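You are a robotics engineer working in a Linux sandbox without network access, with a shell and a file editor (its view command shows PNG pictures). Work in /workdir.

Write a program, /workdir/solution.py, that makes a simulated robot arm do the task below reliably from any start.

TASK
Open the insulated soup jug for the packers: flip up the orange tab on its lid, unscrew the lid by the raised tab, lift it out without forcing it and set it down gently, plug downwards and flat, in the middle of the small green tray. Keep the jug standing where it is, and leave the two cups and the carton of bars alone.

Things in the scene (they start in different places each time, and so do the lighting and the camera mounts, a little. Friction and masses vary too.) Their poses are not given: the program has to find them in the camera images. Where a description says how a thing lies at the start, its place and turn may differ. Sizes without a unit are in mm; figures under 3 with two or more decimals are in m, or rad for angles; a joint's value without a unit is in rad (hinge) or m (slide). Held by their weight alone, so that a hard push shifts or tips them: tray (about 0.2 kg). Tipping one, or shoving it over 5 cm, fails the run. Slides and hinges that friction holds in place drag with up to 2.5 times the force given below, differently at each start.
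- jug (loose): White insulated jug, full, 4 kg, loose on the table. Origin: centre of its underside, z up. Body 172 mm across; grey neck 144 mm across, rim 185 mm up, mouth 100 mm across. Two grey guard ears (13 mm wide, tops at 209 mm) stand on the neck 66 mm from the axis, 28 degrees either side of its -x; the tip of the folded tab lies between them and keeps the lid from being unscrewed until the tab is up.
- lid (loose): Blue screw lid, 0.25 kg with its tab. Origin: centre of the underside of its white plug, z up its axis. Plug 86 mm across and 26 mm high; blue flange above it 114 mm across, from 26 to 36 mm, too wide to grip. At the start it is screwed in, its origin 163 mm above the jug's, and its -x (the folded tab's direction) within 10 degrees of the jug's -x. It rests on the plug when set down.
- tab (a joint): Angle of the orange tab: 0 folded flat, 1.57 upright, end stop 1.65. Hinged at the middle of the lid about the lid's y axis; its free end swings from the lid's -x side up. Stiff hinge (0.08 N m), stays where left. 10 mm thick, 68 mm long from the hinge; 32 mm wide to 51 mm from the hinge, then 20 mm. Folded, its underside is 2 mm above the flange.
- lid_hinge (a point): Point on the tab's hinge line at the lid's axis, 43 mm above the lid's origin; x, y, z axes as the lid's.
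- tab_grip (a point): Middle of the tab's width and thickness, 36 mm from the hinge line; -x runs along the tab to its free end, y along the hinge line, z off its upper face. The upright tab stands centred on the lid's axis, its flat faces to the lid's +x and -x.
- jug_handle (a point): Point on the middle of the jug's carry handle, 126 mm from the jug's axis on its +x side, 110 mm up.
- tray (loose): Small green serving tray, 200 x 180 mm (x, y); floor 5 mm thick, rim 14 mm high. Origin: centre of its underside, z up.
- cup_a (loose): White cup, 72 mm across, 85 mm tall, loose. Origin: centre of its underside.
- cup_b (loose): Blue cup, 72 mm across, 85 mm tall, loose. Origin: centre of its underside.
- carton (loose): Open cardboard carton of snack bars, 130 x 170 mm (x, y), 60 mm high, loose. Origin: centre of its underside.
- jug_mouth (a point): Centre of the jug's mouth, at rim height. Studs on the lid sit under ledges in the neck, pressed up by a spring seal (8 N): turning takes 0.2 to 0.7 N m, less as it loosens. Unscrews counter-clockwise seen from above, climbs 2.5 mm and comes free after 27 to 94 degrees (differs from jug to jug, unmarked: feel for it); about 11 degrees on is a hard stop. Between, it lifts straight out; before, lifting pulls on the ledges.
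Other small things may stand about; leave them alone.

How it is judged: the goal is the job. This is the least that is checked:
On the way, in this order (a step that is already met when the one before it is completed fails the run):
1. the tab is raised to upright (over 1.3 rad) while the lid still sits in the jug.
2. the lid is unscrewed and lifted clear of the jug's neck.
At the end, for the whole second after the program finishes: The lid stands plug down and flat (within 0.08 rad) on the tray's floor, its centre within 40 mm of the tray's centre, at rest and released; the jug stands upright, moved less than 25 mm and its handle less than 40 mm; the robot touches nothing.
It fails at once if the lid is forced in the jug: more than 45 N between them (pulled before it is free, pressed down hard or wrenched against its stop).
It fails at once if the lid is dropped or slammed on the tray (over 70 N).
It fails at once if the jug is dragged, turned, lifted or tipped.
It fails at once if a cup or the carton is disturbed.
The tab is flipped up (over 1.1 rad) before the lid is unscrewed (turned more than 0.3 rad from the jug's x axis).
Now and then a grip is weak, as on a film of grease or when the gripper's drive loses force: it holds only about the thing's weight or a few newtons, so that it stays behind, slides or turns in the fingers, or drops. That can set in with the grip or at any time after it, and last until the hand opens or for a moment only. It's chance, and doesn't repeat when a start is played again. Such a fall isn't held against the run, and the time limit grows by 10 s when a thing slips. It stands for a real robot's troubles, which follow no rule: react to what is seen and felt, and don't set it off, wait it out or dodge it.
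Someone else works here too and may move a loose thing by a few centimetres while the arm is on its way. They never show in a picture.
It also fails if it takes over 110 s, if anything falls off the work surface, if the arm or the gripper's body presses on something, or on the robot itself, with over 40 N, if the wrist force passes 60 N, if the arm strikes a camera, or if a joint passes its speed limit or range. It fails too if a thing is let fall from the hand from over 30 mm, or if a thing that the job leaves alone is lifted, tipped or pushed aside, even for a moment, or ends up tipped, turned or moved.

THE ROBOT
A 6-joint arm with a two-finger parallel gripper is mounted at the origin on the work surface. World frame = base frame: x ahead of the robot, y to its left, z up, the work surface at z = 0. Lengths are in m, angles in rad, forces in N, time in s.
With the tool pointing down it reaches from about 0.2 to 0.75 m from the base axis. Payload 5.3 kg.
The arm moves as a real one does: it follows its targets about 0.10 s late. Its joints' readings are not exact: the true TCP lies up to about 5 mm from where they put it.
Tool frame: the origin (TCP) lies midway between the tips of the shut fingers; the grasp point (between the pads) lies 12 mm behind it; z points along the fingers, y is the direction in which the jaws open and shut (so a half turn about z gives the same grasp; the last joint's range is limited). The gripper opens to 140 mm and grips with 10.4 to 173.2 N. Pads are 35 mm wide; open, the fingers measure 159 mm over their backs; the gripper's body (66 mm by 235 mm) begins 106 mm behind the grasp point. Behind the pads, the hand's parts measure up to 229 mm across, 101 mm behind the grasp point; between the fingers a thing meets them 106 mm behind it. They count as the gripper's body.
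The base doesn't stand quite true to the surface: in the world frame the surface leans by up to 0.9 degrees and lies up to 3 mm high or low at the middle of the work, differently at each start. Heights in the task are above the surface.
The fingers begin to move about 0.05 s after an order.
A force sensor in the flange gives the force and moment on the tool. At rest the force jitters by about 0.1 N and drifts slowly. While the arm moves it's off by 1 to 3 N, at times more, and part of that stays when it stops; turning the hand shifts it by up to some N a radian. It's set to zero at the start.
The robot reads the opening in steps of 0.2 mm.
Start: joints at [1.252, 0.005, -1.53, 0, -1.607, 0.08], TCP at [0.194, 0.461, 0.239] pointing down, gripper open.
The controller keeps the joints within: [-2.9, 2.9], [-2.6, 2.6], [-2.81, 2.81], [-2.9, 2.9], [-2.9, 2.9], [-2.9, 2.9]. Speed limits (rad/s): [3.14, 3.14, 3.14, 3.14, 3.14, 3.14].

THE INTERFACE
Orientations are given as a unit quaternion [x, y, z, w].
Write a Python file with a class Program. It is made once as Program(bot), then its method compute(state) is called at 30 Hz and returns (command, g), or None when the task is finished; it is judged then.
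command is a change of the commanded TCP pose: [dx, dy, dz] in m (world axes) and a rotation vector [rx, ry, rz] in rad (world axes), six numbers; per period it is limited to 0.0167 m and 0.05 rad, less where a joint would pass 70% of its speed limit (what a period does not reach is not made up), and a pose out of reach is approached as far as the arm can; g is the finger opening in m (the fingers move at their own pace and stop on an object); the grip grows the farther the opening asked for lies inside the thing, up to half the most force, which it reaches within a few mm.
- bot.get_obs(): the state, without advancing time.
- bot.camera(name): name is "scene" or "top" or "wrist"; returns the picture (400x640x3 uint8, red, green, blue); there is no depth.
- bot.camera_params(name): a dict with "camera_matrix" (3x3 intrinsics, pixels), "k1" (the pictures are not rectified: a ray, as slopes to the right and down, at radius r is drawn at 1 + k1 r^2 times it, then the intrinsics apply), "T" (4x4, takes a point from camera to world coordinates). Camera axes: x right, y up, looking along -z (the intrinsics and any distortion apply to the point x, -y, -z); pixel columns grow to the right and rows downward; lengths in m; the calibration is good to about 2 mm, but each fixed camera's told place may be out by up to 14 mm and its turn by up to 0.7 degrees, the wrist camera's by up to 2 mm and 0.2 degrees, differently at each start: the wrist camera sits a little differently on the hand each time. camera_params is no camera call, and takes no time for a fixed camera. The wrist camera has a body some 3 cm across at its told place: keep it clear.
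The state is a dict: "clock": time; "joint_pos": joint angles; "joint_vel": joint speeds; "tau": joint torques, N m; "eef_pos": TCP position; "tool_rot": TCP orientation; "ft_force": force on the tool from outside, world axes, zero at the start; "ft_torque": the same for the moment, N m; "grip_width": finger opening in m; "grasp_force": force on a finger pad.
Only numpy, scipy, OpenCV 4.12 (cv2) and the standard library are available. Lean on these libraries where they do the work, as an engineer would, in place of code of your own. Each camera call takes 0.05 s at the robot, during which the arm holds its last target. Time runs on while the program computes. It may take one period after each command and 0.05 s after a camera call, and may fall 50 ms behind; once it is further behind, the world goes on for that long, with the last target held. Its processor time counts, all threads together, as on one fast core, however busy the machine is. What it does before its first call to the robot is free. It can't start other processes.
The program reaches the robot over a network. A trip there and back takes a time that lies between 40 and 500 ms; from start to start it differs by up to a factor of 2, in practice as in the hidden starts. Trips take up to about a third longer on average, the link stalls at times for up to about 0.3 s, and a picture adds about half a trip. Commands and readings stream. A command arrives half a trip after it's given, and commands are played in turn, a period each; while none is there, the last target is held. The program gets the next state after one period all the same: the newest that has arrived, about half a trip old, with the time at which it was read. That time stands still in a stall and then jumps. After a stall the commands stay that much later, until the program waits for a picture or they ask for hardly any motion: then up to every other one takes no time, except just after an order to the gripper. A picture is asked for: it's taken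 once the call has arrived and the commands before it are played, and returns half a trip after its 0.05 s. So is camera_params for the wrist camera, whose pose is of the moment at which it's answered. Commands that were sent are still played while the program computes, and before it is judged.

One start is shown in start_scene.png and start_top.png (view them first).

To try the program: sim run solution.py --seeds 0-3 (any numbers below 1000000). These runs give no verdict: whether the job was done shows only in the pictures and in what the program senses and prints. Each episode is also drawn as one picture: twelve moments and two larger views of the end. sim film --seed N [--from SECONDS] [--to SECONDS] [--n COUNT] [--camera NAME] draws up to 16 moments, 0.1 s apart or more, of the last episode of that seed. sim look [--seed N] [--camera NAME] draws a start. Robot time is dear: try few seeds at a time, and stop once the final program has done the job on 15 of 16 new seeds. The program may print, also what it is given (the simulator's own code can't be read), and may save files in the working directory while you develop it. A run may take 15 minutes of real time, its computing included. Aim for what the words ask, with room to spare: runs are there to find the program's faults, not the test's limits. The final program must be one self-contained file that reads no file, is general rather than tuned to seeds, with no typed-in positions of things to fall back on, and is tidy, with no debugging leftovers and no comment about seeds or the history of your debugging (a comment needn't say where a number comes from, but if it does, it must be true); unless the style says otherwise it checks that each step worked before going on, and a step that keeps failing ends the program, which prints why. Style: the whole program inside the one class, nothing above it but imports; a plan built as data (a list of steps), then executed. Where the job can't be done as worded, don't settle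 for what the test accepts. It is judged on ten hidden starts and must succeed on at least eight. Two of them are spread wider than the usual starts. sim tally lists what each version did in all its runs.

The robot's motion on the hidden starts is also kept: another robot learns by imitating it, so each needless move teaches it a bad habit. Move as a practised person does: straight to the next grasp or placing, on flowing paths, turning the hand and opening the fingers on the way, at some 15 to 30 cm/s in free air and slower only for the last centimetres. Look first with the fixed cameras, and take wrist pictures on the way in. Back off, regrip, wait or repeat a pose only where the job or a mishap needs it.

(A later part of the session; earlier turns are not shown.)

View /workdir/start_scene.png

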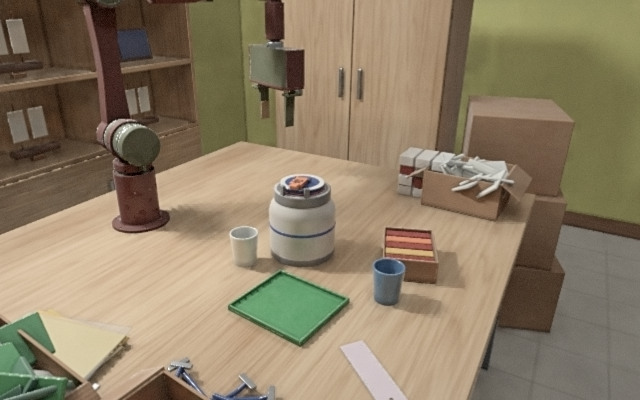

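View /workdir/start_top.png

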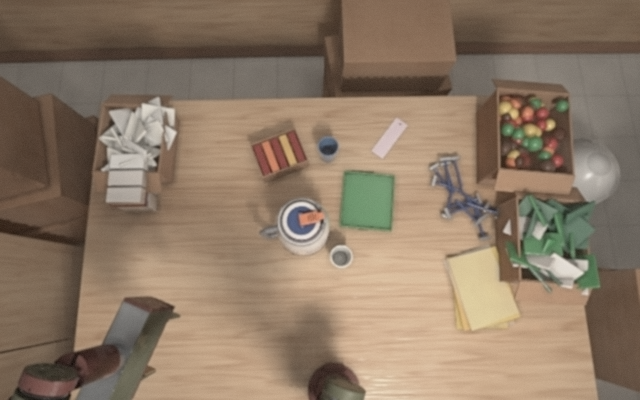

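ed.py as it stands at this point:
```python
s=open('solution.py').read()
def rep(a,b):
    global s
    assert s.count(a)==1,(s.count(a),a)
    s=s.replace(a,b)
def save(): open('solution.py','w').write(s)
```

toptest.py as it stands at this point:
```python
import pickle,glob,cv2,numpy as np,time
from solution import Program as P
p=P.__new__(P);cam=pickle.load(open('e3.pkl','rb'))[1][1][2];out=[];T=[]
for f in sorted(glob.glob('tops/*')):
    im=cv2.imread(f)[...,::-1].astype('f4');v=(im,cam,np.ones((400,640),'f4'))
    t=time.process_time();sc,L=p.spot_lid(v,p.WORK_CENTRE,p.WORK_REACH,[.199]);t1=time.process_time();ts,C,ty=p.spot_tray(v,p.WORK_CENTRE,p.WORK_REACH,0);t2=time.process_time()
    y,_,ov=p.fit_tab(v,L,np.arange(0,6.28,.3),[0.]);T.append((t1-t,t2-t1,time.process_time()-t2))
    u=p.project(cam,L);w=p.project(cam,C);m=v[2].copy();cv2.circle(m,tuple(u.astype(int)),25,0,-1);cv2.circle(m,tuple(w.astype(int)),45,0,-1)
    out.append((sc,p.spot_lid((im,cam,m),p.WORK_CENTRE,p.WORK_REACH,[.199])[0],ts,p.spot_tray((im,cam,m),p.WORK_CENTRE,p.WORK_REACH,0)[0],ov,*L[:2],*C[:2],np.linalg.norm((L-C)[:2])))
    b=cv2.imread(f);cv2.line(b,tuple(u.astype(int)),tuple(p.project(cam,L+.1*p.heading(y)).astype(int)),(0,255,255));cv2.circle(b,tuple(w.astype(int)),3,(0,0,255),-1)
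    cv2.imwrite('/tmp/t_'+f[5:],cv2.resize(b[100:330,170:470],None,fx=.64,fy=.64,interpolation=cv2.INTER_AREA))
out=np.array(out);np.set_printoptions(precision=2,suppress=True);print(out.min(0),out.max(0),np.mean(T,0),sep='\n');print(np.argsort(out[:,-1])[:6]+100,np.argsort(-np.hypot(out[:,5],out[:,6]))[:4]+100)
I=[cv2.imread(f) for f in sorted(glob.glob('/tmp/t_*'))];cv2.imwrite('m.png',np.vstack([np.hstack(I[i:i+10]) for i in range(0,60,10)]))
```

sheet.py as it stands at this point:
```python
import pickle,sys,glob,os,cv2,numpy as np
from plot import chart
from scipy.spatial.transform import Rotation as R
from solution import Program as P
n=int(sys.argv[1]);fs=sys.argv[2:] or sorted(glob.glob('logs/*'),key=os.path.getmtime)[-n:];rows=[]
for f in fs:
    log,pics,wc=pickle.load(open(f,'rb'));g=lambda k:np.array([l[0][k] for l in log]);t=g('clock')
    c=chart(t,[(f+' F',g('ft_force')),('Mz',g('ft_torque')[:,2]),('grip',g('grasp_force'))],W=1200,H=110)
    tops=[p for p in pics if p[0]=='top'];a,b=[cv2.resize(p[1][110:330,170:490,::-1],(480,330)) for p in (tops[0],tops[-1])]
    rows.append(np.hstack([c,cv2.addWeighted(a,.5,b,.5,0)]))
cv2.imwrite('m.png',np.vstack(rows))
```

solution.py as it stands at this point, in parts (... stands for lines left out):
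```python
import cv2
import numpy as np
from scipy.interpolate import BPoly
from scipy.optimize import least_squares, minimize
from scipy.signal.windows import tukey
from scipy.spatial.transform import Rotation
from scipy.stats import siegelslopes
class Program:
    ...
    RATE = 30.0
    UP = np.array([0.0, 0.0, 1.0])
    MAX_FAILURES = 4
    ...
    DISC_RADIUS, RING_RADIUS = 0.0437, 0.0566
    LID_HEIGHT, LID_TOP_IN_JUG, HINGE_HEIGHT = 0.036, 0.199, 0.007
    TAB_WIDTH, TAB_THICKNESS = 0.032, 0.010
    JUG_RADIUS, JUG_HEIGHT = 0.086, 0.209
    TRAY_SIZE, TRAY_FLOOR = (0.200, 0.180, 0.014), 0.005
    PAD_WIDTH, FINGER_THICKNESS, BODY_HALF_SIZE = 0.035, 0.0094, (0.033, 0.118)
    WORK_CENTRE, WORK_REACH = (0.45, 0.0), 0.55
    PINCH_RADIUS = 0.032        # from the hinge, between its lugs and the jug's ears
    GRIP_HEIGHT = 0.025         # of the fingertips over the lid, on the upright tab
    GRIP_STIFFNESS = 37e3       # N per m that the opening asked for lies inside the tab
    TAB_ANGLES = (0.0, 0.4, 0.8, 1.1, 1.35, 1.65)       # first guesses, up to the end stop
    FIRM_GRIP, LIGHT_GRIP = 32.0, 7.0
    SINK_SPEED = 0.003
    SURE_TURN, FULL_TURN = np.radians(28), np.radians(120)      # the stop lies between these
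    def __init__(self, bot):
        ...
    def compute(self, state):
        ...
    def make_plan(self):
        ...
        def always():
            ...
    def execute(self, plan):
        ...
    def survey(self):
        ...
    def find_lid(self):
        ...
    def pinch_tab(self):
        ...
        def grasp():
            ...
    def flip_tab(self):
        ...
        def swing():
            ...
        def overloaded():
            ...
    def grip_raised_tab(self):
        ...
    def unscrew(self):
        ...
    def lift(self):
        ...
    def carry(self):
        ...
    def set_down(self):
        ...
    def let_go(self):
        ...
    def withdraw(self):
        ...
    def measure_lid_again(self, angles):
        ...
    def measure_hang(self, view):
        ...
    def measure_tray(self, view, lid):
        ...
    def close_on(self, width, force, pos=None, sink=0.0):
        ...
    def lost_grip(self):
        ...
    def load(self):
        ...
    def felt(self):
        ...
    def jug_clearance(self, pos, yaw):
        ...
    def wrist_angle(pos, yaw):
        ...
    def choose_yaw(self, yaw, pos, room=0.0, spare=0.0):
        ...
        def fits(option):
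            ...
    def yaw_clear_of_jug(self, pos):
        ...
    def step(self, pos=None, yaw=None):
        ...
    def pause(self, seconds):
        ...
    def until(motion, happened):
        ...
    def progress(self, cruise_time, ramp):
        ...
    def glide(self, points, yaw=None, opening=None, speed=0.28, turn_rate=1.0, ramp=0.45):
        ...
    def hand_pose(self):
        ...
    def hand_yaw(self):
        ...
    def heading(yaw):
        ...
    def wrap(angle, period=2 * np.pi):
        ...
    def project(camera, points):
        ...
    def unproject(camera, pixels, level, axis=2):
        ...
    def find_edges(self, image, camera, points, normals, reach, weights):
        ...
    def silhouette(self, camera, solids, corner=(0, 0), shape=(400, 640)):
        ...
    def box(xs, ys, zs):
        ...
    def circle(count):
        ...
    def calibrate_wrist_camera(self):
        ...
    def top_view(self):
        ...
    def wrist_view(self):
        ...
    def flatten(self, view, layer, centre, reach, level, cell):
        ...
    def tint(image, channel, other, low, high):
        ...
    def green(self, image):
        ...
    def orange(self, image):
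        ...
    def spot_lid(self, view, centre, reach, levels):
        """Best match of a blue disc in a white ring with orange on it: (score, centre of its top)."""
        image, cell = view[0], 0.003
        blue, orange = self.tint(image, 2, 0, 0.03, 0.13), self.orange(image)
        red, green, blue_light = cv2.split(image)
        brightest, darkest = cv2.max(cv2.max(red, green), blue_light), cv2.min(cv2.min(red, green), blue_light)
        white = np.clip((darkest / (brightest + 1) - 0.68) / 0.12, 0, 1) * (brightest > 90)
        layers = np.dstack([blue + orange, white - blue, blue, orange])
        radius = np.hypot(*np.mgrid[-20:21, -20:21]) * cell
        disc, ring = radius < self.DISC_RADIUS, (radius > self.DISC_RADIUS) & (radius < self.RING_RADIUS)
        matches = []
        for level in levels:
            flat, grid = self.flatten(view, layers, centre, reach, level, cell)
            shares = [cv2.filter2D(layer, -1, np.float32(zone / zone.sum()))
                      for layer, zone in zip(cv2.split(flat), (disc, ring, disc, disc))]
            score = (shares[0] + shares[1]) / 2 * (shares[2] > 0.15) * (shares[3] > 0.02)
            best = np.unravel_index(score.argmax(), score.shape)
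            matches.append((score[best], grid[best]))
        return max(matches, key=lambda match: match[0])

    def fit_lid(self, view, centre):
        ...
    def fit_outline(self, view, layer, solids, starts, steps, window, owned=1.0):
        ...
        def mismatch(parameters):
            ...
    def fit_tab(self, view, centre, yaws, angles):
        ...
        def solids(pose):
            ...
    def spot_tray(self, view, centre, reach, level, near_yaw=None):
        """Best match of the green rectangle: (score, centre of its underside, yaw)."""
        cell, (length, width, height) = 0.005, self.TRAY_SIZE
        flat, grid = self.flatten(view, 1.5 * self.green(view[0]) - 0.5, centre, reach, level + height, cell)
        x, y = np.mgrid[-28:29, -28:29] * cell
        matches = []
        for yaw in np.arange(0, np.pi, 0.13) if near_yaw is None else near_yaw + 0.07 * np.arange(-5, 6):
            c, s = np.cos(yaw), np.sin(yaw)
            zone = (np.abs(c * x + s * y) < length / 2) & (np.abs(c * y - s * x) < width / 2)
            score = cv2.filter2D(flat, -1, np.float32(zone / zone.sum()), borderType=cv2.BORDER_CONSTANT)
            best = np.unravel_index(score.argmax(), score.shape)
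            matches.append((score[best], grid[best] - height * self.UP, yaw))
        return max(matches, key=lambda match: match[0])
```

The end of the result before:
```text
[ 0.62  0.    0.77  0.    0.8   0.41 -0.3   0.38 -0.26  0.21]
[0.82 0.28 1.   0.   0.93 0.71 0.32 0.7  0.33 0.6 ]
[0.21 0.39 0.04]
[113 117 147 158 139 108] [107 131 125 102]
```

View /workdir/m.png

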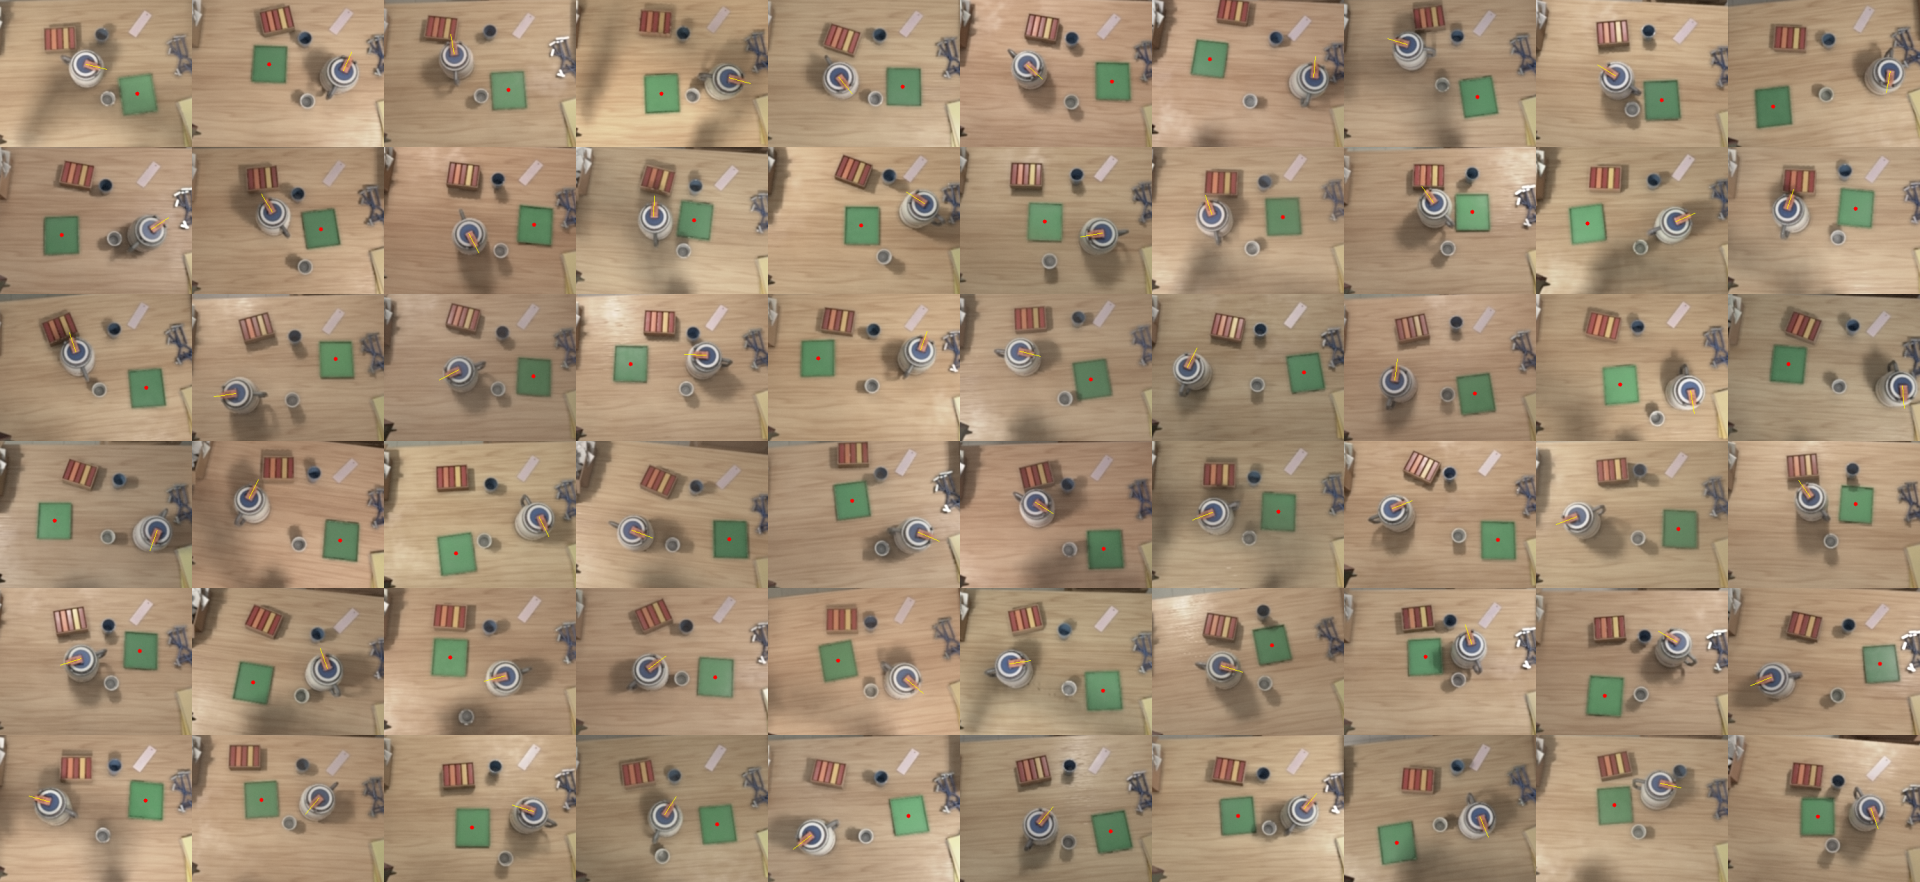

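```bash
cd /workdir; python3 - <<'E'
from ed import *
rep("cell, (length, width, height) = 0.005, self.TRAY_SIZE","cell, (length, width, height) = reach / 50, self.TRAY_SIZE")
rep("        x, y = np.mgrid[-28:29, -28:29] * cell\n","        span = round(0.14 / cell)\n        x, y = np.mgrid[-span:span + 1, -span:span + 1] * cell\n")
rep("image, cell = view[0], 0.003","image, cell = view[0], max(0.003, reach / 130)")
save()
E
python3 toptest.py; python3 mk.py; cat > brief.sh <<'E'
grep -v -e spot_ -e 'done survey' -e drawn -e printed -e 'done find' -e 'done flip' | sed -e 's/peaks (.*limit)//' 
E
sim run dev.py --seeds 113,117,147,107,131,158 | sh brief.sh; python3 sheet.py 6
```

View /workdir/m.png

```text
[ 0.62  0.    0.7   0.    0.8   0.42 -0.3   0.37 -0.26  0.2 ]
[0.83 0.27 0.98 0.   0.92 0.71 0.32 0.69 0.33 0.6 ]
[0.2  0.18 0.04]
[117 113 147 139 158 108] [107 131 125 102]
seed 113: ran (28.28 s, 0.82 s of it while the program computed)
  : {'wrist_N': 15.26, 'joint_speed': 0.43}
    logs/221589549.pkl
    0.4   fit_tab 0.0439 0.0 0.8733
    4.1   fit_lid [0.5585 0.1425 0.2029]
    4.1   fit_tab 0.0393 0.0 0.9719
    5.3   fit_lid [0.5586 0.1429 0.2042]
    5.3   fit_tab 0.0342 0.0 0.9753
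    7.0 done pinch the tab [0.5911 0.1443 0.2079] [0.5906 0.144  0.2072] F [ 2.  -4.5  2.1] g 13.1 turned 0.0
    10.6   fit_lid [0.5576 0.1423 0.2036]
    10.6   fit_tab 0.0312 1.155 0.9575
    11.7 done grip the raised tab [0.5571 0.1425 0.2289] [0.5576 0.1423 0.2288] F [-4.2 -4.4  6.1] g 24.9 turned 0.0
    18.1 done unscrew [0.5577 0.1427 0.2281] [0.5576 0.1423 0.2288] F [1.  0.3 8. ] g 36.8 turned 53.4
    20.4   fit_lid [0.558  0.1422 0.2732]
    20.4 done lift [0.5576 0.1426 0.3007] [0.5576 0.1423 0.2999] F [-0.2 -4.2 -2.9] g 32.5 turned 53.4
    22.2   fit_lid [ 0.604  -0.0561  0.2291]
    22.2   fit_tray [ 0.5942 -0.0647 -0.0018  3.0612] 0.9884
    22.2 done carry [ 0.6037 -0.0555  0.2562] [ 0.6036 -0.0546  0.2574] F [-0.1 -4.  -2.4] g 32.5 turned 53.4
    24.8 done set down [ 0.5943 -0.0642  0.0718] [ 0.5939 -0.0641  0.0719] F [-0.  -3.1  3.9] g 6.9 turned 53.4
    26.3   fit_lid [ 0.5946 -0.0651  0.0441]
    26.3   fit_tray [ 0.5944 -0.0643  0.0015  3.0634] 0.991
    26.3 done let go [ 0.5939 -0.0649  0.1487] [ 0.5942 -0.0647  0.1492] F [ 0.1 -4.1 -0.3] g 0.0 turned 53.4
    The lid stands on the tray.
seed 117: ran (33.19 s, 0.66 s of it while the program computed)
  : {'wrist_N': 14.2, 'joint_speed': 0.43}; upsets: ['tray was moved 29 mm at 25.9 s']
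    logs/221590521.pkl
    0.7   fit_tab 0.5998 0.0 0.8786
    4.5   fit_lid [0.6379 0.0769 0.2011]
    4.5   fit_tab 0.5939 0.0 0.967
    5.6   fit_lid [0.6382 0.0772 0.2032]
    5.6   fit_tab 0.597 0.0 0.9671
    7.2 done pinch the tab [0.6653 0.0956 0.207 ] [0.6646 0.0952 0.2062] F [-1.9 -1.5  2.3] g 16.8 turned 0.0
    10.8   fit_lid [0.638  0.0767 0.2019]
    10.8   fit_tab 0.5855 1.169 0.9582
    12.0 done grip the raised tab [0.6378 0.0766 0.2293] [0.638  0.0767 0.2278] F [-11.4   0.9   5.8] g 22.5 turned 0.0
    22.5 done unscrew [0.6379 0.0767 0.2284] [0.638  0.0767 0.2278] F [-2.4  2.   7.7] g 32.4 turned 93.1
    24.6   fit_lid [0.6381 0.0766 0.2704]
    24.6 done lift [0.6382 0.0767 0.2984] [0.638  0.0767 0.2981] F [-2.5 -1.7 -3.3] g 32.5 turned 93.1
    26.4   fit_lid [ 0.6262 -0.1091  0.2288]
    26.4   fit_tray [ 0.6496 -0.0967  0.0036  3.1149] 0.9865
    26.4 done carry [ 0.6263 -0.1092  0.2566] [ 0.6262 -0.1099  0.2561] F [-1.  -0.8 -2.1] g 32.5 turned 93.1
    29.8 done set down [ 0.6498 -0.0962  0.0701] [ 0.6497 -0.0968  0.0701] F [-3.2 -0.7  6.6] g 7.0 turned 93.1
    31.3   fit_lid [ 0.6501 -0.0969  0.041 ]
    31.3   fit_tray [ 0.6481 -0.0964  0.003   3.1155] 0.9899
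    31.3 done let go [ 0.6493 -0.0963  0.1538] [ 0.6496 -0.0967  0.1546] F [ 0.1 -0.4  0. ] g 0.0 turned 93.1
    The lid stands on the tray.
seed 147: ran (32.57 s, 1.36 s of it while the program computed)
  : {'wrist_N': 13.01, 'joint_speed': 0.43}; upsets: ['tray was moved 27 mm at 25.6 s']
    logs/221589473.pkl
    0.4   fit_tab 0.2473 0.0 0.8273
    4.6   fit_lid [ 0.6278 -0.0922  0.2001]
    4.6   fit_tab 0.2357 0.0 0.9696
    5.7   fit_lid [ 0.6282 -0.0922  0.2029]
    5.7   fit_tab 0.2308 0.0 0.974
    7.3 done pinch the tab [ 0.6599 -0.0845  0.2067] [ 0.6593 -0.0848  0.2059] F [-0.4 -1.6  2.2] g 14.6 turned 0.0
    8.9 s, flip the tab: the tab slipped from the fingers
    10.0   fit_lid [ 0.6264 -0.0912  0.2004]
    10.0   fit_tab 0.2502 0.7097 0.9637
    11.0   fit_lid [ 0.6267 -0.0912  0.2019]
    11.0   fit_tab 0.25 0.7097 0.9631
    12.7 done pinch the tab [ 0.6504 -0.0853  0.2196] [ 0.6502 -0.0852  0.2193] F [-1.5  0.7  0.8] g 17.9 turned 0.0
    16.3   fit_lid [ 0.6222 -0.0916  0.2014]
    16.3   fit_tab 0.2638 1.0474 0.9643
    17.4 done grip the raised tab [ 0.6221 -0.0912  0.228 ] [ 0.6222 -0.0916  0.2267] F [-2.5 -0.3  4.5] g 26.4 turned 0.0
    22.2 done unscrew [ 0.6227 -0.0912  0.2277] [ 0.6222 -0.0916  0.2267] F [-1.1 -1.8  5.3] g 32.6 turned 49.7
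    24.1   fit_lid [ 0.6226 -0.0914  0.2706]
    24.1 done lift [ 0.6222 -0.0912  0.2976] [ 0.6222 -0.0916  0.2971] F [-1.8 -0.8 -3.2] g 32.5 turned 49.7
    26.0   fit_lid [0.615  0.1314 0.2262]
    26.0   fit_tray [0.6017 0.1556 0.0014 0.0535] 0.9821
    26.0 done carry [0.6146 0.132  0.2529] [0.6146 0.1322 0.2541] F [-2.3 -1.4 -2.9] g 32.5 turned 49.7
    29.1 done set down [0.6016 0.1563 0.07  ] [0.6013 0.1561 0.07  ] F [-3.9 -1.1  4.3] g 6.7 turned 49.7
    30.6   fit_lid [0.6023 0.1558 0.0424]
    30.6   fit_tray [0.6016 0.1551 0.0031 0.0519] 0.9909
    30.6 done let go [0.6014 0.1562 0.1517] [0.6017 0.1556 0.1524] F [-2.4 -1.4 -1.1] g 0.0 turned 49.7
    The lid stands on the tray.
seed 107: ran (27.43 s, 1.07 s of it while the program computed)
  : {'wrist_N': 15.71, 'joint_speed': 0.24}
    logs/221589886.pkl
    0.5   fit_tab 1.2051 0.0 0.8535
    4.2   fit_lid [0.6695 0.1826 0.1984]
    4.2   fit_tab 1.2726 0.0 0.9689
    5.5   fit_lid [0.6693 0.1836 0.1982]
    5.5   fit_tab 1.2821 0.0 0.9713
    7.1 done pinch the tab [0.679  0.2148 0.2019] [0.6785 0.2143 0.2012] F [ 3.7 -1.4  0.5] g 16.6 turned 0.0
    8.7 s, flip the tab: the tab slipped from the fingers
    9.9   fit_lid [0.6678 0.1802 0.1967]
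    9.9   fit_tab 1.2495 0.9432 0.9541
    10.9   fit_lid [0.6683 0.1803 0.2012]
    10.9   fit_tab 1.2634 0.9432 0.9458
    12.6 done pinch the tab [0.6741 0.1986 0.2226] [0.674  0.1982 0.222 ] F [-1.2  1.8  0.8] g 14.0 turned 0.0
    14.2 s, flip the tab: the tab slipped from the fingers
    15.4   fit_lid [0.6635 0.1706 0.1968]
    15.4   fit_tab 1.2552 0.9378 0.9483
    16.5   fit_lid [0.6641 0.1707 0.2008]
    16.5   fit_tab 1.2579 0.9378 0.9411
    18.2 done pinch the tab [0.67   0.1891 0.222 ] [0.6699 0.1887 0.2216] F [-0.7  2.   1. ] g 16.1 turned 0.0
    20.0 s, flip the tab: the tab slipped from the fingers
    21.3   fit_lid [0.6588 0.1612 0.1965]
    21.3   fit_tab 1.2524 0.9417 0.9525
    22.4   fit_lid [0.6593 0.1614 0.2007]
    22.4   fit_tab 1.2568 0.9417 0.9388
    24.0 done pinch the tab [0.6654 0.1794 0.2221] [0.6652 0.1793 0.2215] F [-0.1  2.8  1.2] g 16.3 turned 0.0
    25.7 s, flip the tab: the tab slipped from the fingers
    Giving up: 'flip the tab' failed 4 times.
seed 131: ran (25.81 s, 0.61 s of it while the program computed)
  : {'wrist_N': 15.04, 'joint_speed': 0.43}
    logs/221652336.pkl
    0.4   fit_tab 5.9564 0.0 0.9106
    3.6   fit_lid [0.5761 0.2415 0.1982]
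    3.6   fit_tab 5.9543 0.0 0.9691
    4.9   fit_lid [0.5763 0.2418 0.1986]
    4.9   fit_tab 5.9434 0.0 0.9707
    6.4 done pinch the tab [0.6068 0.2313 0.2021] [0.6064 0.2311 0.2016] F [-2.7 -0.5  2.4] g 16.5 turned 0.0
    9.9   fit_lid [0.5751 0.2423 0.1996]
    9.9   fit_tab 5.9583 1.1769 0.9666
    11.1 done grip the raised tab [0.5753 0.2409 0.2245] [0.5751 0.2423 0.2233] F [-3.5  6.7  5.7] g 29.0 turned 0.0
    15.3 done unscrew [0.576  0.2411 0.2237] [0.5751 0.2423 0.2233] F [-3.4  2.6  7. ] g 32.3 turned 44.5
    17.4   fit_lid [0.575  0.2427 0.2701]
    17.4 done lift [0.5751 0.2427 0.2954] [0.5751 0.2423 0.2952] F [-3.4  2.9 -3.2] g 32.5 turned 44.5
    20.5   fit_lid [ 0.4504 -0.2307  0.1569]
    20.5   fit_tray [ 0.4559 -0.24   -0.0039  0.0236] 0.9873
    20.5 done carry [ 0.4504 -0.2305  0.1815] [ 0.4501 -0.2311  0.1804] F [-3.7  2.9 -2.2] g 32.5 turned 44.5
    22.5 done set down [ 0.4564 -0.2397  0.0682] [ 0.4559 -0.2399  0.0682] F [-3.2  4.3  2.4] g 7.2 turned 44.5
    23.9   fit_lid [ 0.4563 -0.24    0.0424]
    23.9   fit_tray [ 0.4564 -0.2397 -0.0007  0.0215] 0.9885
    23.9 done let go [ 0.4557 -0.2394  0.1464] [ 0.4559 -0.24    0.1471] F [-4.1  3.1 -0.4] g 0.0 turned 44.5
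    The lid stands on the tray.
seed 158: ran (40.62 s, 1.35 s of it while the program computed)
  : {'wrist_N': 22.08, 'joint_speed': 0.43}; upsets: ['tray was moved 27 mm at 21.8 s']
    logs/221661338.pkl
    0.4   fit_tab 4.4719 0.0 0.869
    4.7   fit_lid [ 0.6723 -0.0879  0.2012]
    4.7   fit_tab 4.5062 0.0 0.9808
    5.7   fit_lid [ 0.6724 -0.0874  0.2037]
    5.7   fit_tab 4.5022 0.0 0.9833
    7.1 done pinch the tab [ 0.6657 -0.1192  0.2072] [ 0.6657 -0.1187  0.2067] F [-1.7 -0.4  0.1] g 17.0 turned 0.0
    10.7   fit_lid [ 0.6739 -0.087   0.2004]
    10.7   fit_tab 4.5353 1.2394 0.9338
    12.0 done grip the raised tab [ 0.6741 -0.0878  0.2313] [ 0.6739 -0.087   0.2281] F [-0.2  2.4  4.6] g 23.2 turned 0.0
    16.9 done unscrew [ 0.6742 -0.0878  0.2299] [ 0.6739 -0.087   0.2281] F [-2.7  2.2  9.8] g 35.1 turned 44.5
    18.9   fit_lid [ 0.6732 -0.0881  0.2689]
    18.9 done lift [ 0.674  -0.0876  0.2984] [ 0.6739 -0.087   0.2982] F [ 0.7  0.6 -2.3] g 32.5 turned 44.5
    20.9   fit_lid [0.5932 0.1334 0.2289]
    20.9   fit_tray [ 0.6085  0.1334 -0.0016  0.1227] 0.9883
    20.9 done carry [0.5936 0.1339 0.2582] [0.5937 0.1325 0.2577] F [-0.2 -0.1 -1.7] g 32.5 turned 44.5
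    23.6 done set down [0.6095 0.1341 0.0724] [0.6088 0.134  0.0724] F [-0.6  0.8  9.1] g 7.0 turned 44.5
    25.0   fit_lid [0.6092 0.1328 0.043 ]
    25.0   fit_tray [0.5938 0.1109 0.001  0.1189] 0.9881
    25.0 done let go [0.6084 0.1331 0.1488] [0.6085 0.1334 0.1494] F [-0.1 -0.2 -0.3] g 0.0 turned 44.5
    25.0 s, let go: the lid isn't in the middle of the tray's floor
    27.1   fit_lid [0.6076 0.1313 0.0362]
    27.1   fit_tab 2.5875 1.65 0.7371
    29.5   fit_lid [0.6083 0.1325 0.0409]
    29.5   fit_tab 2.6955 1.65 0.8642
    31.2 done pinch the tab [0.6107 0.1317 0.0661] [0.6106 0.1314 0.0658] F [ 0.1 -1.1  1.1] g 26.3 turned 44.5
    33.3   fit_lid [0.6076 0.1329 0.2748]
    33.3 done lift [0.6106 0.132  0.2982] [0.6106 0.1314 0.2982] F [-0.1 -0.7 -2. ] g 29.2 turned 44.5
    34.6   fit_lid [0.5938 0.112  0.2278]
    34.6   fit_tray [ 0.594   0.1102 -0.0011  0.1196] 0.9872
    34.6 done carry [0.5967 0.1108 0.251 ] [0.5968 0.1099 0.2504] F [ 0.2  0.2 -1.4] g 29.2 turned 44.5
    37.3 done set down [0.5972 0.1089 0.0663] [0.597  0.1089 0.0663] F [-1.5  0.4  6.4] g 13.4 turned 44.5
    38.7   fit_lid [0.5947 0.1104 0.0424]
    38.7   fit_tray [0.592  0.1115 0.0006 0.1202] 0.9903
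    38.7 done let go [0.5941 0.1086 0.1491] [0.594  0.1102 0.1499] F [ 0.1 -0.6 -0. ] g 0.0 turned 44.5
    The lid stands on the tray.
6 run
```

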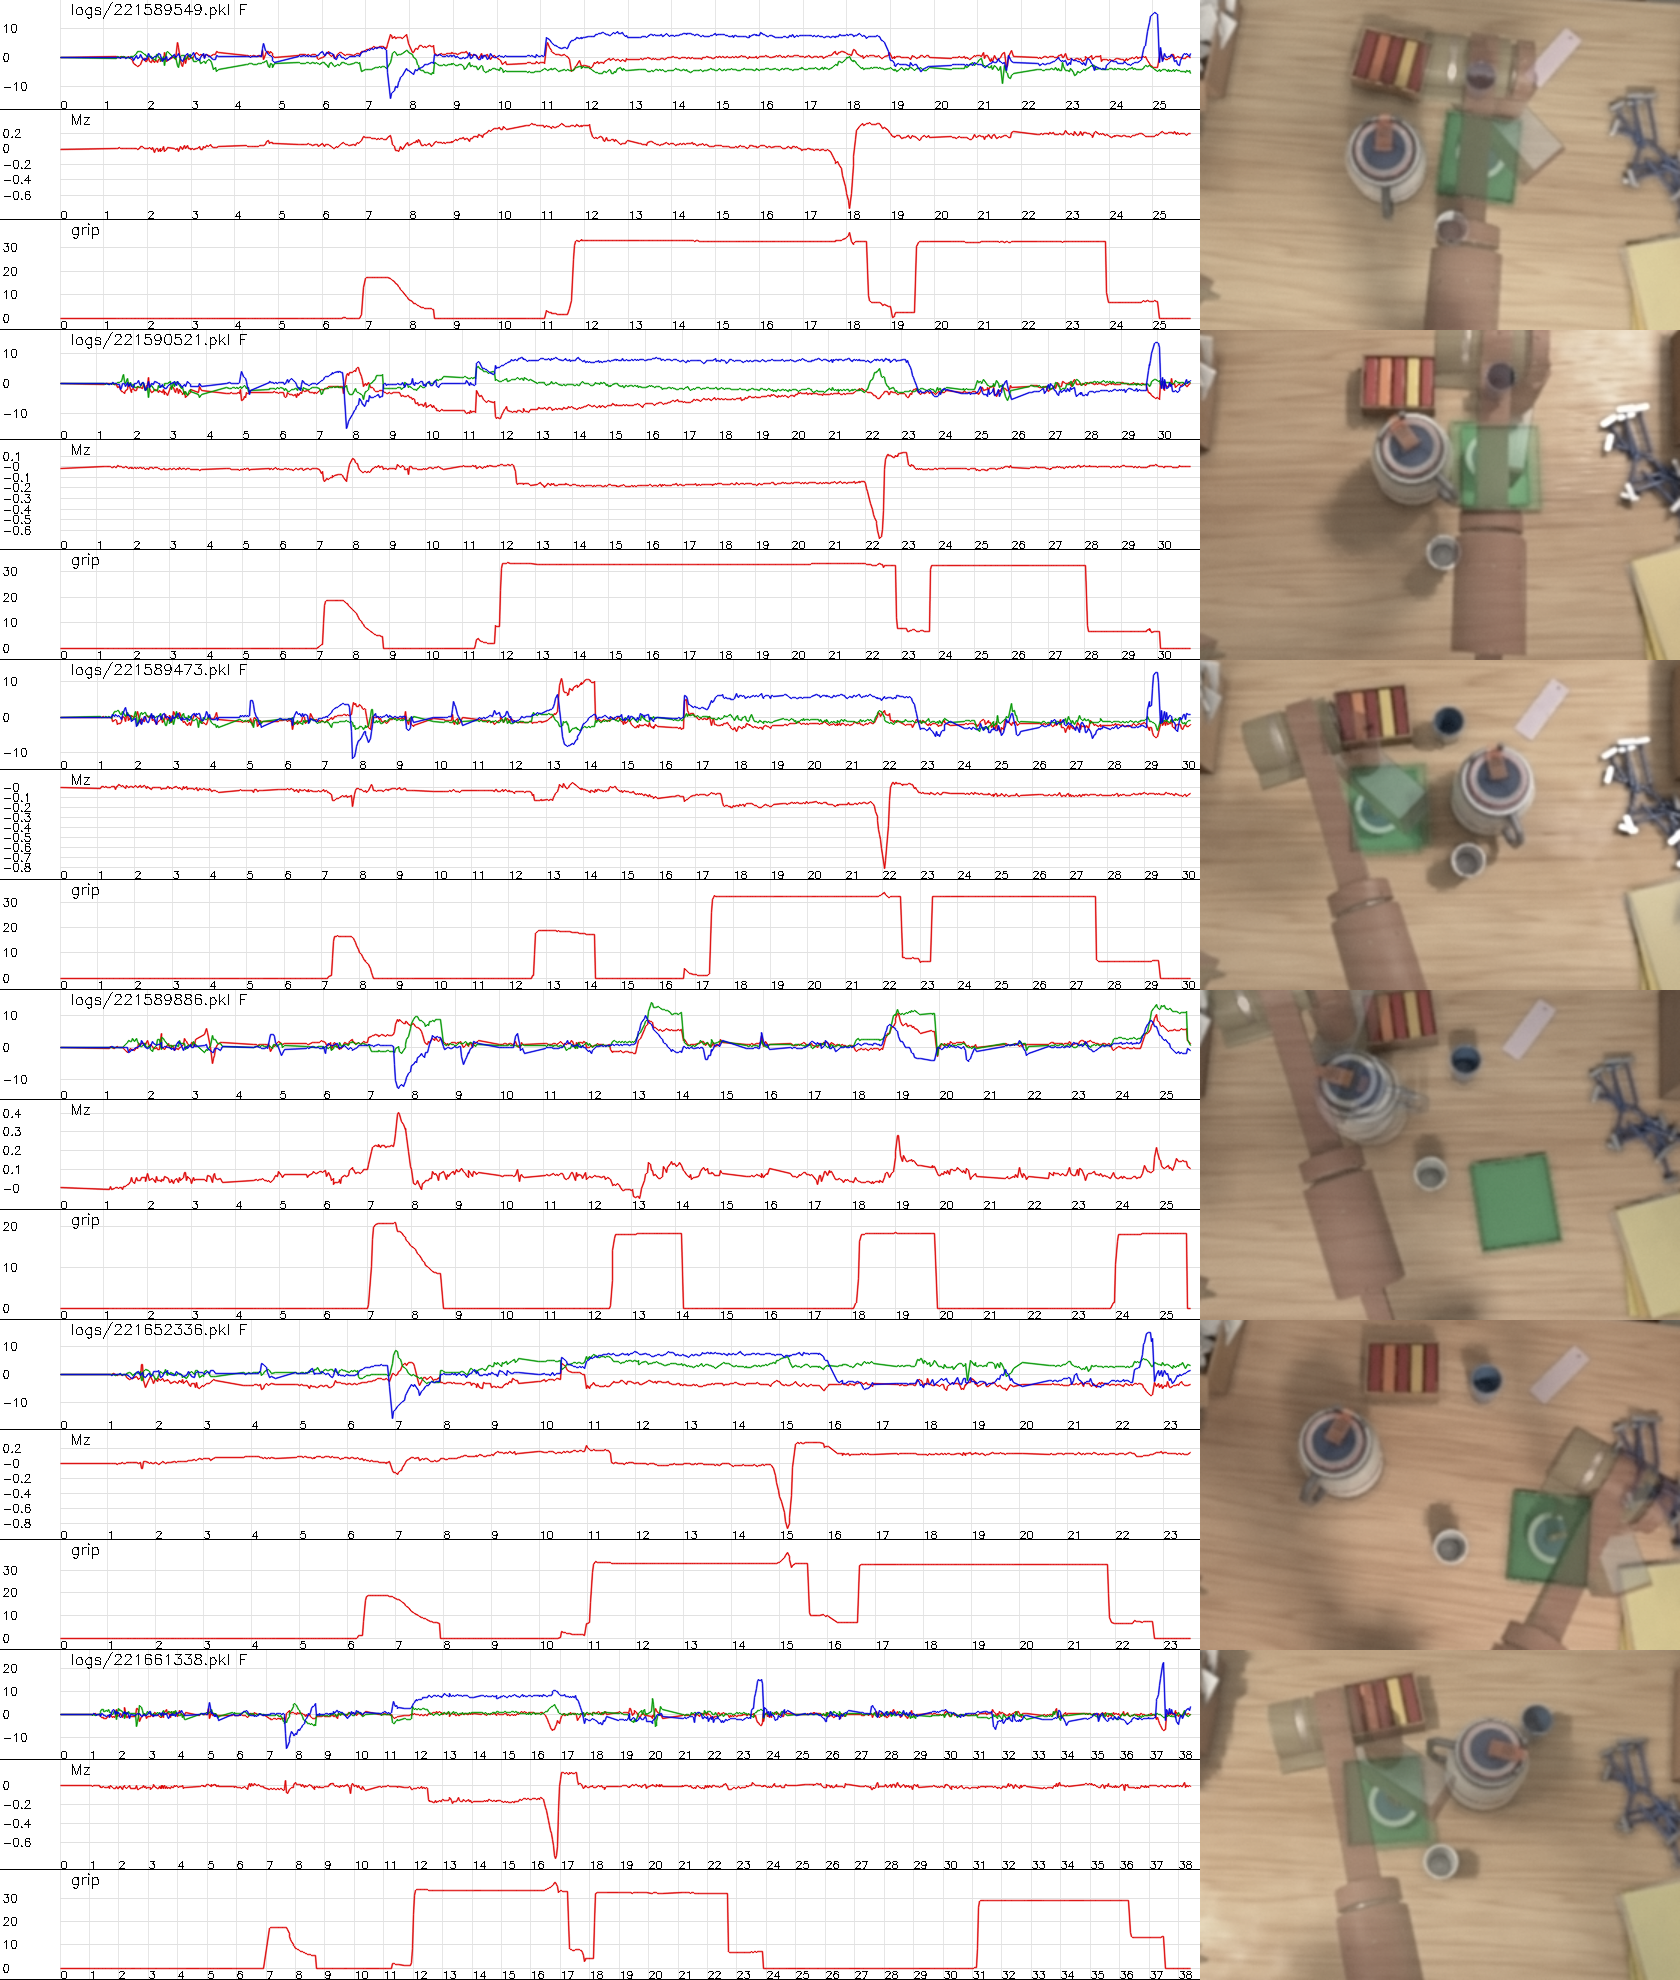

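```bash
cd /workdir; cat > an.py <<'E'
import pickle,sys,numpy as np
from solution import Program as P
from scipy.spatial.transform import Rotation as R
np.set_printoptions(precision=1,suppress=True,linewidth=200)
for f in sys.argv[1:]:
    log,pics,wc=pickle.load(open(f,'rb'));print(f)
    t=np.array([l[0]['clock'] for l in log])
    for n,im,_,o in pics[2:7]:
        k=np.searchsorted(t,o['clock']-1e-6);k=min(k,len(t)-4)
        print('  pic %.2f'%o['clock'],'eef-cmd',(o['eef_pos']-log[k][1])*1e3,'vel',o['joint_vel']*1e3,'next %.2f'%t[k+1],(log[k+1][0]['eef_pos']-o['eef_pos'])*1e3,(log[k+3][0]['eef_pos']-o['eef_pos'])*1e3)
    k0=next(i for i,l in enumerate(log) if l[0]['grasp_force']>10)
    for i in range(k0,k0+54,3):
        s=log[i][0];M=R.from_quat(s['tool_rot']).as_matrix();y=log[i][2];Rz=R.from_euler('z',-y)
        print('  %.2f'%s['clock'],'cmd',Rz.apply(log[i][1]-log[k0][1])*1e3,'eef',Rz.apply(s['eef_pos']-log[k0][1])*1e3,'tilt',Rz.apply(M[:,2])[:2]*1e3,'F',Rz.apply(s['ft_force']-log[k0-5][0]['ft_force']),'g %.1f %.2f'%(s['grasp_force'],s['grip_width']*1e3))
E
python3 an.py logs/221589886.pkl logs/221589473.pkl logs/221005112.pkl
```

```text
logs/221589886.pkl
  pic 4.23 eef-cmd [-0.2  0.7  1.3] vel [ 0.6  7.5  5.5 -0.4 -2.1  0.1] next 4.46 [ 0.1  0.  -0.5] [ 0.1  0.  -0.6]
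  pic 5.48 eef-cmd [ 0.2 -0.3 -0.9] vel [ 6.8 -1.  -5.  -1.   3.7  0.4] next 5.61 [-0.1  0.4 -0.2] [-0.2  0.5 -0.3]
  pic 9.89 eef-cmd [-0.4 -0.1  1.3] vel [ -0.   18.9   6.9  -0.2  -0.1 -18. ] next 10.07 [ 0.4  0.1 -0.8] [ 0.4  0.1 -0.8]
  pic 10.95 eef-cmd [-0.   0.4  0.1] vel [ -0.3 -13.8  -8.8   0.1   7.7   1.7] next 11.07 [0.  0.  0.5] [0.  0.  0.6]
  pic 15.45 eef-cmd [-0.1 -0.6  1.6] vel [ 1.4 19.6  8.8 -0.6 -1.6  0.4] next 15.66 [ 0.4  0.1 -0.9] [ 0.5  0.1 -1. ]
  7.08 cmd [0. 0. 0.] eef [ 0.7 -0.4  0.7] tilt [ 0.7 -0.8] F [-1.9 -2.5 -0.2] g 10.2 32.00
  7.13 cmd [-0.   0.   0.3] eef [ 0.7 -0.4  0.7] tilt [ 0.7 -0.8] F [-1.9 -2.6 -0.3] g 19.8 32.00
  7.25 cmd [-0.1  0.   2.8] eef [ 0.7 -0.4  0.7] tilt [ 0.7 -0.8] F [-1.5 -2.3  0.1] g 20.5 32.00
  7.37 cmd [-0.8  0.   8.2] eef [ 0.7 -0.4  0.7] tilt [ 0.7 -0.8] F [-1.9 -2.8 -0. ] g 20.5 32.00
  7.47 cmd [-2.5  0.  14.3] eef [ 0.7 -0.4  0.7] tilt [ 0.7 -0.8] F [-1.6 -2.7 -0.1] g 20.5 32.00
  7.58 cmd [-5.1  0.  20.1] eef [ 0.7 -0.4  0.7] tilt [ 0.7 -0.8] F [-1.8 -2.8 -0.3] g 20.5 32.00
  7.67 cmd [-8.6  0.  25.4] eef [ 0.5 -0.1  2.2] tilt [-0.3  0.5] F [  0.6  -6.9 -13.1] g 18.6 32.00
  7.76 cmd [-12.8  -0.   30.2] eef [-0.1  0.5  6.6] tilt [-1.2  1.6] F [ -1.1  -7.  -12.2] g 18.3 31.82
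  7.85 cmd [-17.6   0.   34.2] eef [-1.   1.2 11.1] tilt [-1.9  2.7] F [  1.4  -6.1 -11.2] g 17.0 31.82
  7.96 cmd [-23.1   0.   37.5] eef [-3.1  1.5 15.1] tilt [-3.   4.5] F [ 5.8 -3.4 -8.1] g 15.4 31.82
  8.07 cmd [-28.9   0.   39.9] eef [-6.1  1.4 18.1] tilt [-4.1  6.2] F [ 9.3 -2.2 -5.1] g 14.2 31.82
  8.18 cmd [-33.3   0.   41.1] eef [-10.3   1.6  22.2] tilt [-4.5  6.8] F [ 8.  -1.9 -3.4] g 12.7 31.82
  8.28 cmd [-34.8   0.   41.4] eef [-15.1   0.9  27.4] tilt [-3.2  5.1] F [ 5.8  1.7 -3.8] g 11.0 31.82
  8.38 cmd [-34.9   0.   41.4] eef [-20.3   0.2  32.2] tilt [-1.6  2.9] F [ 5.4  1.6 -1.1] g 9.8 31.63
  8.47 cmd [-34.9   0.   41.4] eef [-24.6  -0.2  35. ] tilt [-0.3  1.1] F [7.1 0.9 3.1] g 8.9 31.63
  8.57 cmd [-34.9   0.   41.4] eef [-26.9  -0.3  36.2] tilt [0.2 0.5] F [7.1 1.5 2.9] g 8.5 31.63
  8.66 cmd [-34.9   0.   41.4] eef [-27.4  -0.3  36.4] tilt [0.2 0.4] F [7.5 1.  2.5] g 8.4 31.63
  8.78 cmd [-34.9   0.   41.5] eef [-29.8   0.2  35.8] tilt [-2.2  3.4] F [-0.7  0.5 -1. ] g 0.0 54.76
logs/221589473.pkl
  pic 4.56 eef-cmd [-0.2  0.6  1.4] vel [-0.2 13.6 11.6 -0.7 -4.5  3.2] next 4.83 [ 0.3 -0.  -0.6] [ 0.3 -0.  -0.7]
  pic 5.74 eef-cmd [ 0.  -0.3  0.2] vel [ -0.5 -19.2  -8.9   1.6   7.8  -0.1] next 5.87 [-0.   0.   0.5] [-0.1  0.   0.6]
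  pic 10.00 eef-cmd [-0.2  0.2  0.9] vel [-0.7 12.   8.8 -0.1 -2.8 -0.8] next 10.00 [0. 0. 0.] [ 0.3 -0.  -0.3]
  pic 11.03 eef-cmd [-0.2 -1.4 -0.2] vel [  0.7 -18.8  -3.4  -1.    7.   -1. ] next 11.21 [0.2 0.8 0.9] [0.2 1.2 1. ]
  pic 16.26 eef-cmd [-0.2 -0.1  0.7] vel [ 0.2  1.1 -1.6 -1.1  2.   8.5] next 16.38 [-0. -0. -0.] [-0. -0. -0.]
  7.32 cmd [0. 0. 0.] eef [0.7 0.2 0.7] tilt [ 0.9 -0.1] F [ 0.3 -0.3  2.3] g 14.6 31.82
  7.42 cmd [-0.   0.   0.8] eef [0.6 0.2 0.7] tilt [ 0.8 -0.1] F [ 1.1 -0.3  2.9] g 16.8 31.82
  7.52 cmd [-0.2  0.   4.4] eef [0.6 0.2 0.6] tilt [ 0.7 -0.1] F [ 1.2 -0.1  3.7] g 16.8 31.82
  7.62 cmd [-1.3  0.  10.2] eef [0.6 0.2 0.6] tilt [ 0.7 -0.1] F [ 1.4 -0.1  3.6] g 16.8 31.82
  7.72 cmd [-3.3  0.  16.3] eef [0.6 0.2 0.6] tilt [ 0.7 -0.1] F [ 1.3 -0.2  3.6] g 16.8 31.82
  7.82 cmd [-6.2 -0.  21.9] eef [0.4 0.3 1.7] tilt [0.2 0.2] F [  3.4  -0.9 -11.4] g 16.1 31.82
  7.91 cmd [-9.9  0.  27.1] eef [-1.   0.6  5.8] tilt [-2.4  0.9] F [ 4.  -3.  -9.8] g 14.2 31.82
  8.02 cmd [-14.3   0.   31.6] eef [-3.   1.3 10.8] tilt [-6.4  2.1] F [ 3.9 -2.3 -6.5] g 10.4 31.82
  8.12 cmd [-19.4   0.   35.4] eef [-5.8  2.1 16.7] tilt [-7.4  2.4] F [ 2.3 -2.7 -4.6] g 7.9 31.63
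  8.18 cmd [-25.    0.   38.4] eef [-7.7  2.4 20.9] tilt [-6.3  2. ] F [ 2.3 -1.4 -4.8] g 6.7 31.63
  8.31 cmd [-30.6  -0.   40.4] eef [-13.    2.   31.5] tilt [-2.1  0.9] F [-2.2  2.  -6. ] g 3.6 31.63
  8.39 cmd [-34.1  -0.   41.2] eef [-15.5   1.2  37.3] tilt [ 4.4 -1.2] F [ 0.7 -0.4  0.3] g 0.0 31.45
  8.50 cmd [-34.9  -0.   41.4] eef [-22.    0.5  41.6] tilt [ 5.8 -1.7] F [ 0.8 -0.3  0.4] g 0.0 31.45
  8.61 cmd [-34.9  -0.   41.4] eef [-29.    0.3  43. ] tilt [ 3.8 -1.1] F [-0.4 -0.3  0. ] g 0.0 31.45
  8.72 cmd [-34.9  -0.   41.4] eef [-33.5   0.2  43.2] tilt [ 1.8 -0.4] F [-0.6  0.5  0.6] g 0.0 31.45
  8.78 cmd [-34.9  -0.   41.4] eef [-34.5   0.2  42.9] tilt [ 0.8 -0.1] F [-0.3  0.6  0. ] g 0.0 31.45
  8.91 cmd [-34.9  -0.   42.4] eef [-35.    0.3  42.4] tilt [-0.2  0.2] F [0.7 0.7 0. ] g 0.0 43.66
  9.01 cmd [-34.9  -0.   44.7] eef [-35.1   0.3  42.3] tilt [-0.4  0.3] F [0.7 0.4 0.1] g 0.0 71.22
logs/221005112.pkl
  pic 4.31 eef-cmd [0.1 0.7 1.3] vel [ 1.9 10.7  5.6 -2.  -2.6 -0.5] next 4.53 [ 0.1 -0.  -0.5] [ 0.2 -0.  -0.6]
  pic 5.48 eef-cmd [ 0.1 -0.9  0.3] vel [ 12.8 -17.1  -7.3   0.2   6.1   4.2] next 5.57 [0.1 0.5 0.3] [0.1 0.7 0.4]
  pic 10.47 eef-cmd [-0.3 -1.4  0.6] vel [ 14.8   0.7 -14.5   0.8  11.2   4.8] next 10.62 [ 0.   1.1 -0.7] [ 0.1  1.4 -0.9]
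  pic 20.95 eef-cmd [ 0.1 -0.5  0.5] vel [-0.5  2.1  1.5  0.4 -1.1  0.3] next 21.03 [-0. -0. -0.] [-0.  -0.  -0.1]
  pic 23.25 eef-cmd [0.1 0.3 1.6] vel [ 3.9  4.9 -5.4 -0.1  7.5 -0.3] next 23.38 [-0.1  0.2 -0.5] [-0.1  0.2 -0.7]
  6.94 cmd [0. 0. 0.] eef [ 0.4 -0.1  0.5] tilt [ 0.2 -0.1] F [-0.1  2.8  0.3] g 13.2 32.00
  7.03 cmd [-0.   0.   0.8] eef [ 0.4 -0.1  0.5] tilt [ 0.2 -0.1] F [-0.1  2.7  0.1] g 21.5 32.00
  7.12 cmd [-0.2  0.   4.4] eef [ 0.4 -0.1  0.5] tilt [ 0.2 -0.1] F [0.  2.4 0.4] g 21.8 32.00
  7.23 cmd [-1.3  0.  10.2] eef [ 0.4 -0.1  0.5] tilt [ 0.2 -0.1] F [-0.3  2.4  0.5] g 21.8 32.00
  7.32 cmd [-3.3  0.  16.3] eef [ 0.4 -0.1  0.5] tilt [ 0.2 -0.1] F [-0.   2.4  0.2] g 21.8 32.00
  7.42 cmd [-6.2  0.  21.9] eef [ 0.4 -0.1  1.2] tilt [0.2 0. ] F [ -1.8   0.1 -10.3] g 21.3 32.00
  7.53 cmd [-9.9  0.  27.1] eef [0.3 0.2 7.4] tilt [0.1 1.2] F [ -5.6  -1.2 -12.4] g 16.8 31.82
  7.62 cmd [-14.3   0.   31.6] eef [-0.7  0.2 13.3] tilt [0.2 1. ] F [ -2.    0.5 -10.3] g 14.5 31.82
  7.71 cmd [-19.4   0.   35.4] eef [-3.   0.2 19.4] tilt [0.2 0.1] F [-1.4  2.7 -7.6] g 12.6 31.82
  7.79 cmd [-25.    0.   38.4] eef [-6.   0.1 25.2] tilt [ 0.1 -1.2] F [-1.3  4.3 -7.2] g 11.2 31.82
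  7.94 cmd [-30.6   0.   40.4] eef [-13.1  -0.   34.2] tilt [-0.2 -4.3] F [-1.2  4.9 -6.4] g 9.4 31.63
  8.04 cmd [-34.1   0.   41.2] eef [-18.3  -0.3  38.4] tilt [-0.2 -5. ] F [ 1.9  3.8 -3.9] g 8.7 31.63
  8.14 cmd [-34.9   0.   41.4] eef [-23.9  -0.9  41.2] tilt [-0.2 -5.3] F [ 3.1  2.4 -2. ] g 8.2 31.63
  8.24 cmd [-34.9   0.   41.4] eef [-29.3  -0.9  43.1] tilt [-0.1 -4.5] F [5.  3.4 3.4] g 7.9 31.63
  8.34 cmd [-34.9   0.   41.4] eef [-33.   -0.8  44.1] tilt [-0.2 -4.2] F [3.9 4.  5. ] g 7.7 31.63
  8.43 cmd [-34.9   0.   41.4] eef [-34.2  -0.8  44.4] tilt [-0.2 -4.1] F [4.  3.9 5.3] g 7.6 31.63
  8.52 cmd [-34.9   0.   41.4] eef [-34.6  -0.8  44.3] tilt [-0.3 -3.9] F [-0.4  0.7 -1.2] g 0.0 36.45
  8.62 cmd [-34.7  -0.6  41.4] eef [-34.9  -1.3  43.8] tilt [-0.2 -3. ] F [-0.   0.3 -1.4] g 0.0 61.79
```

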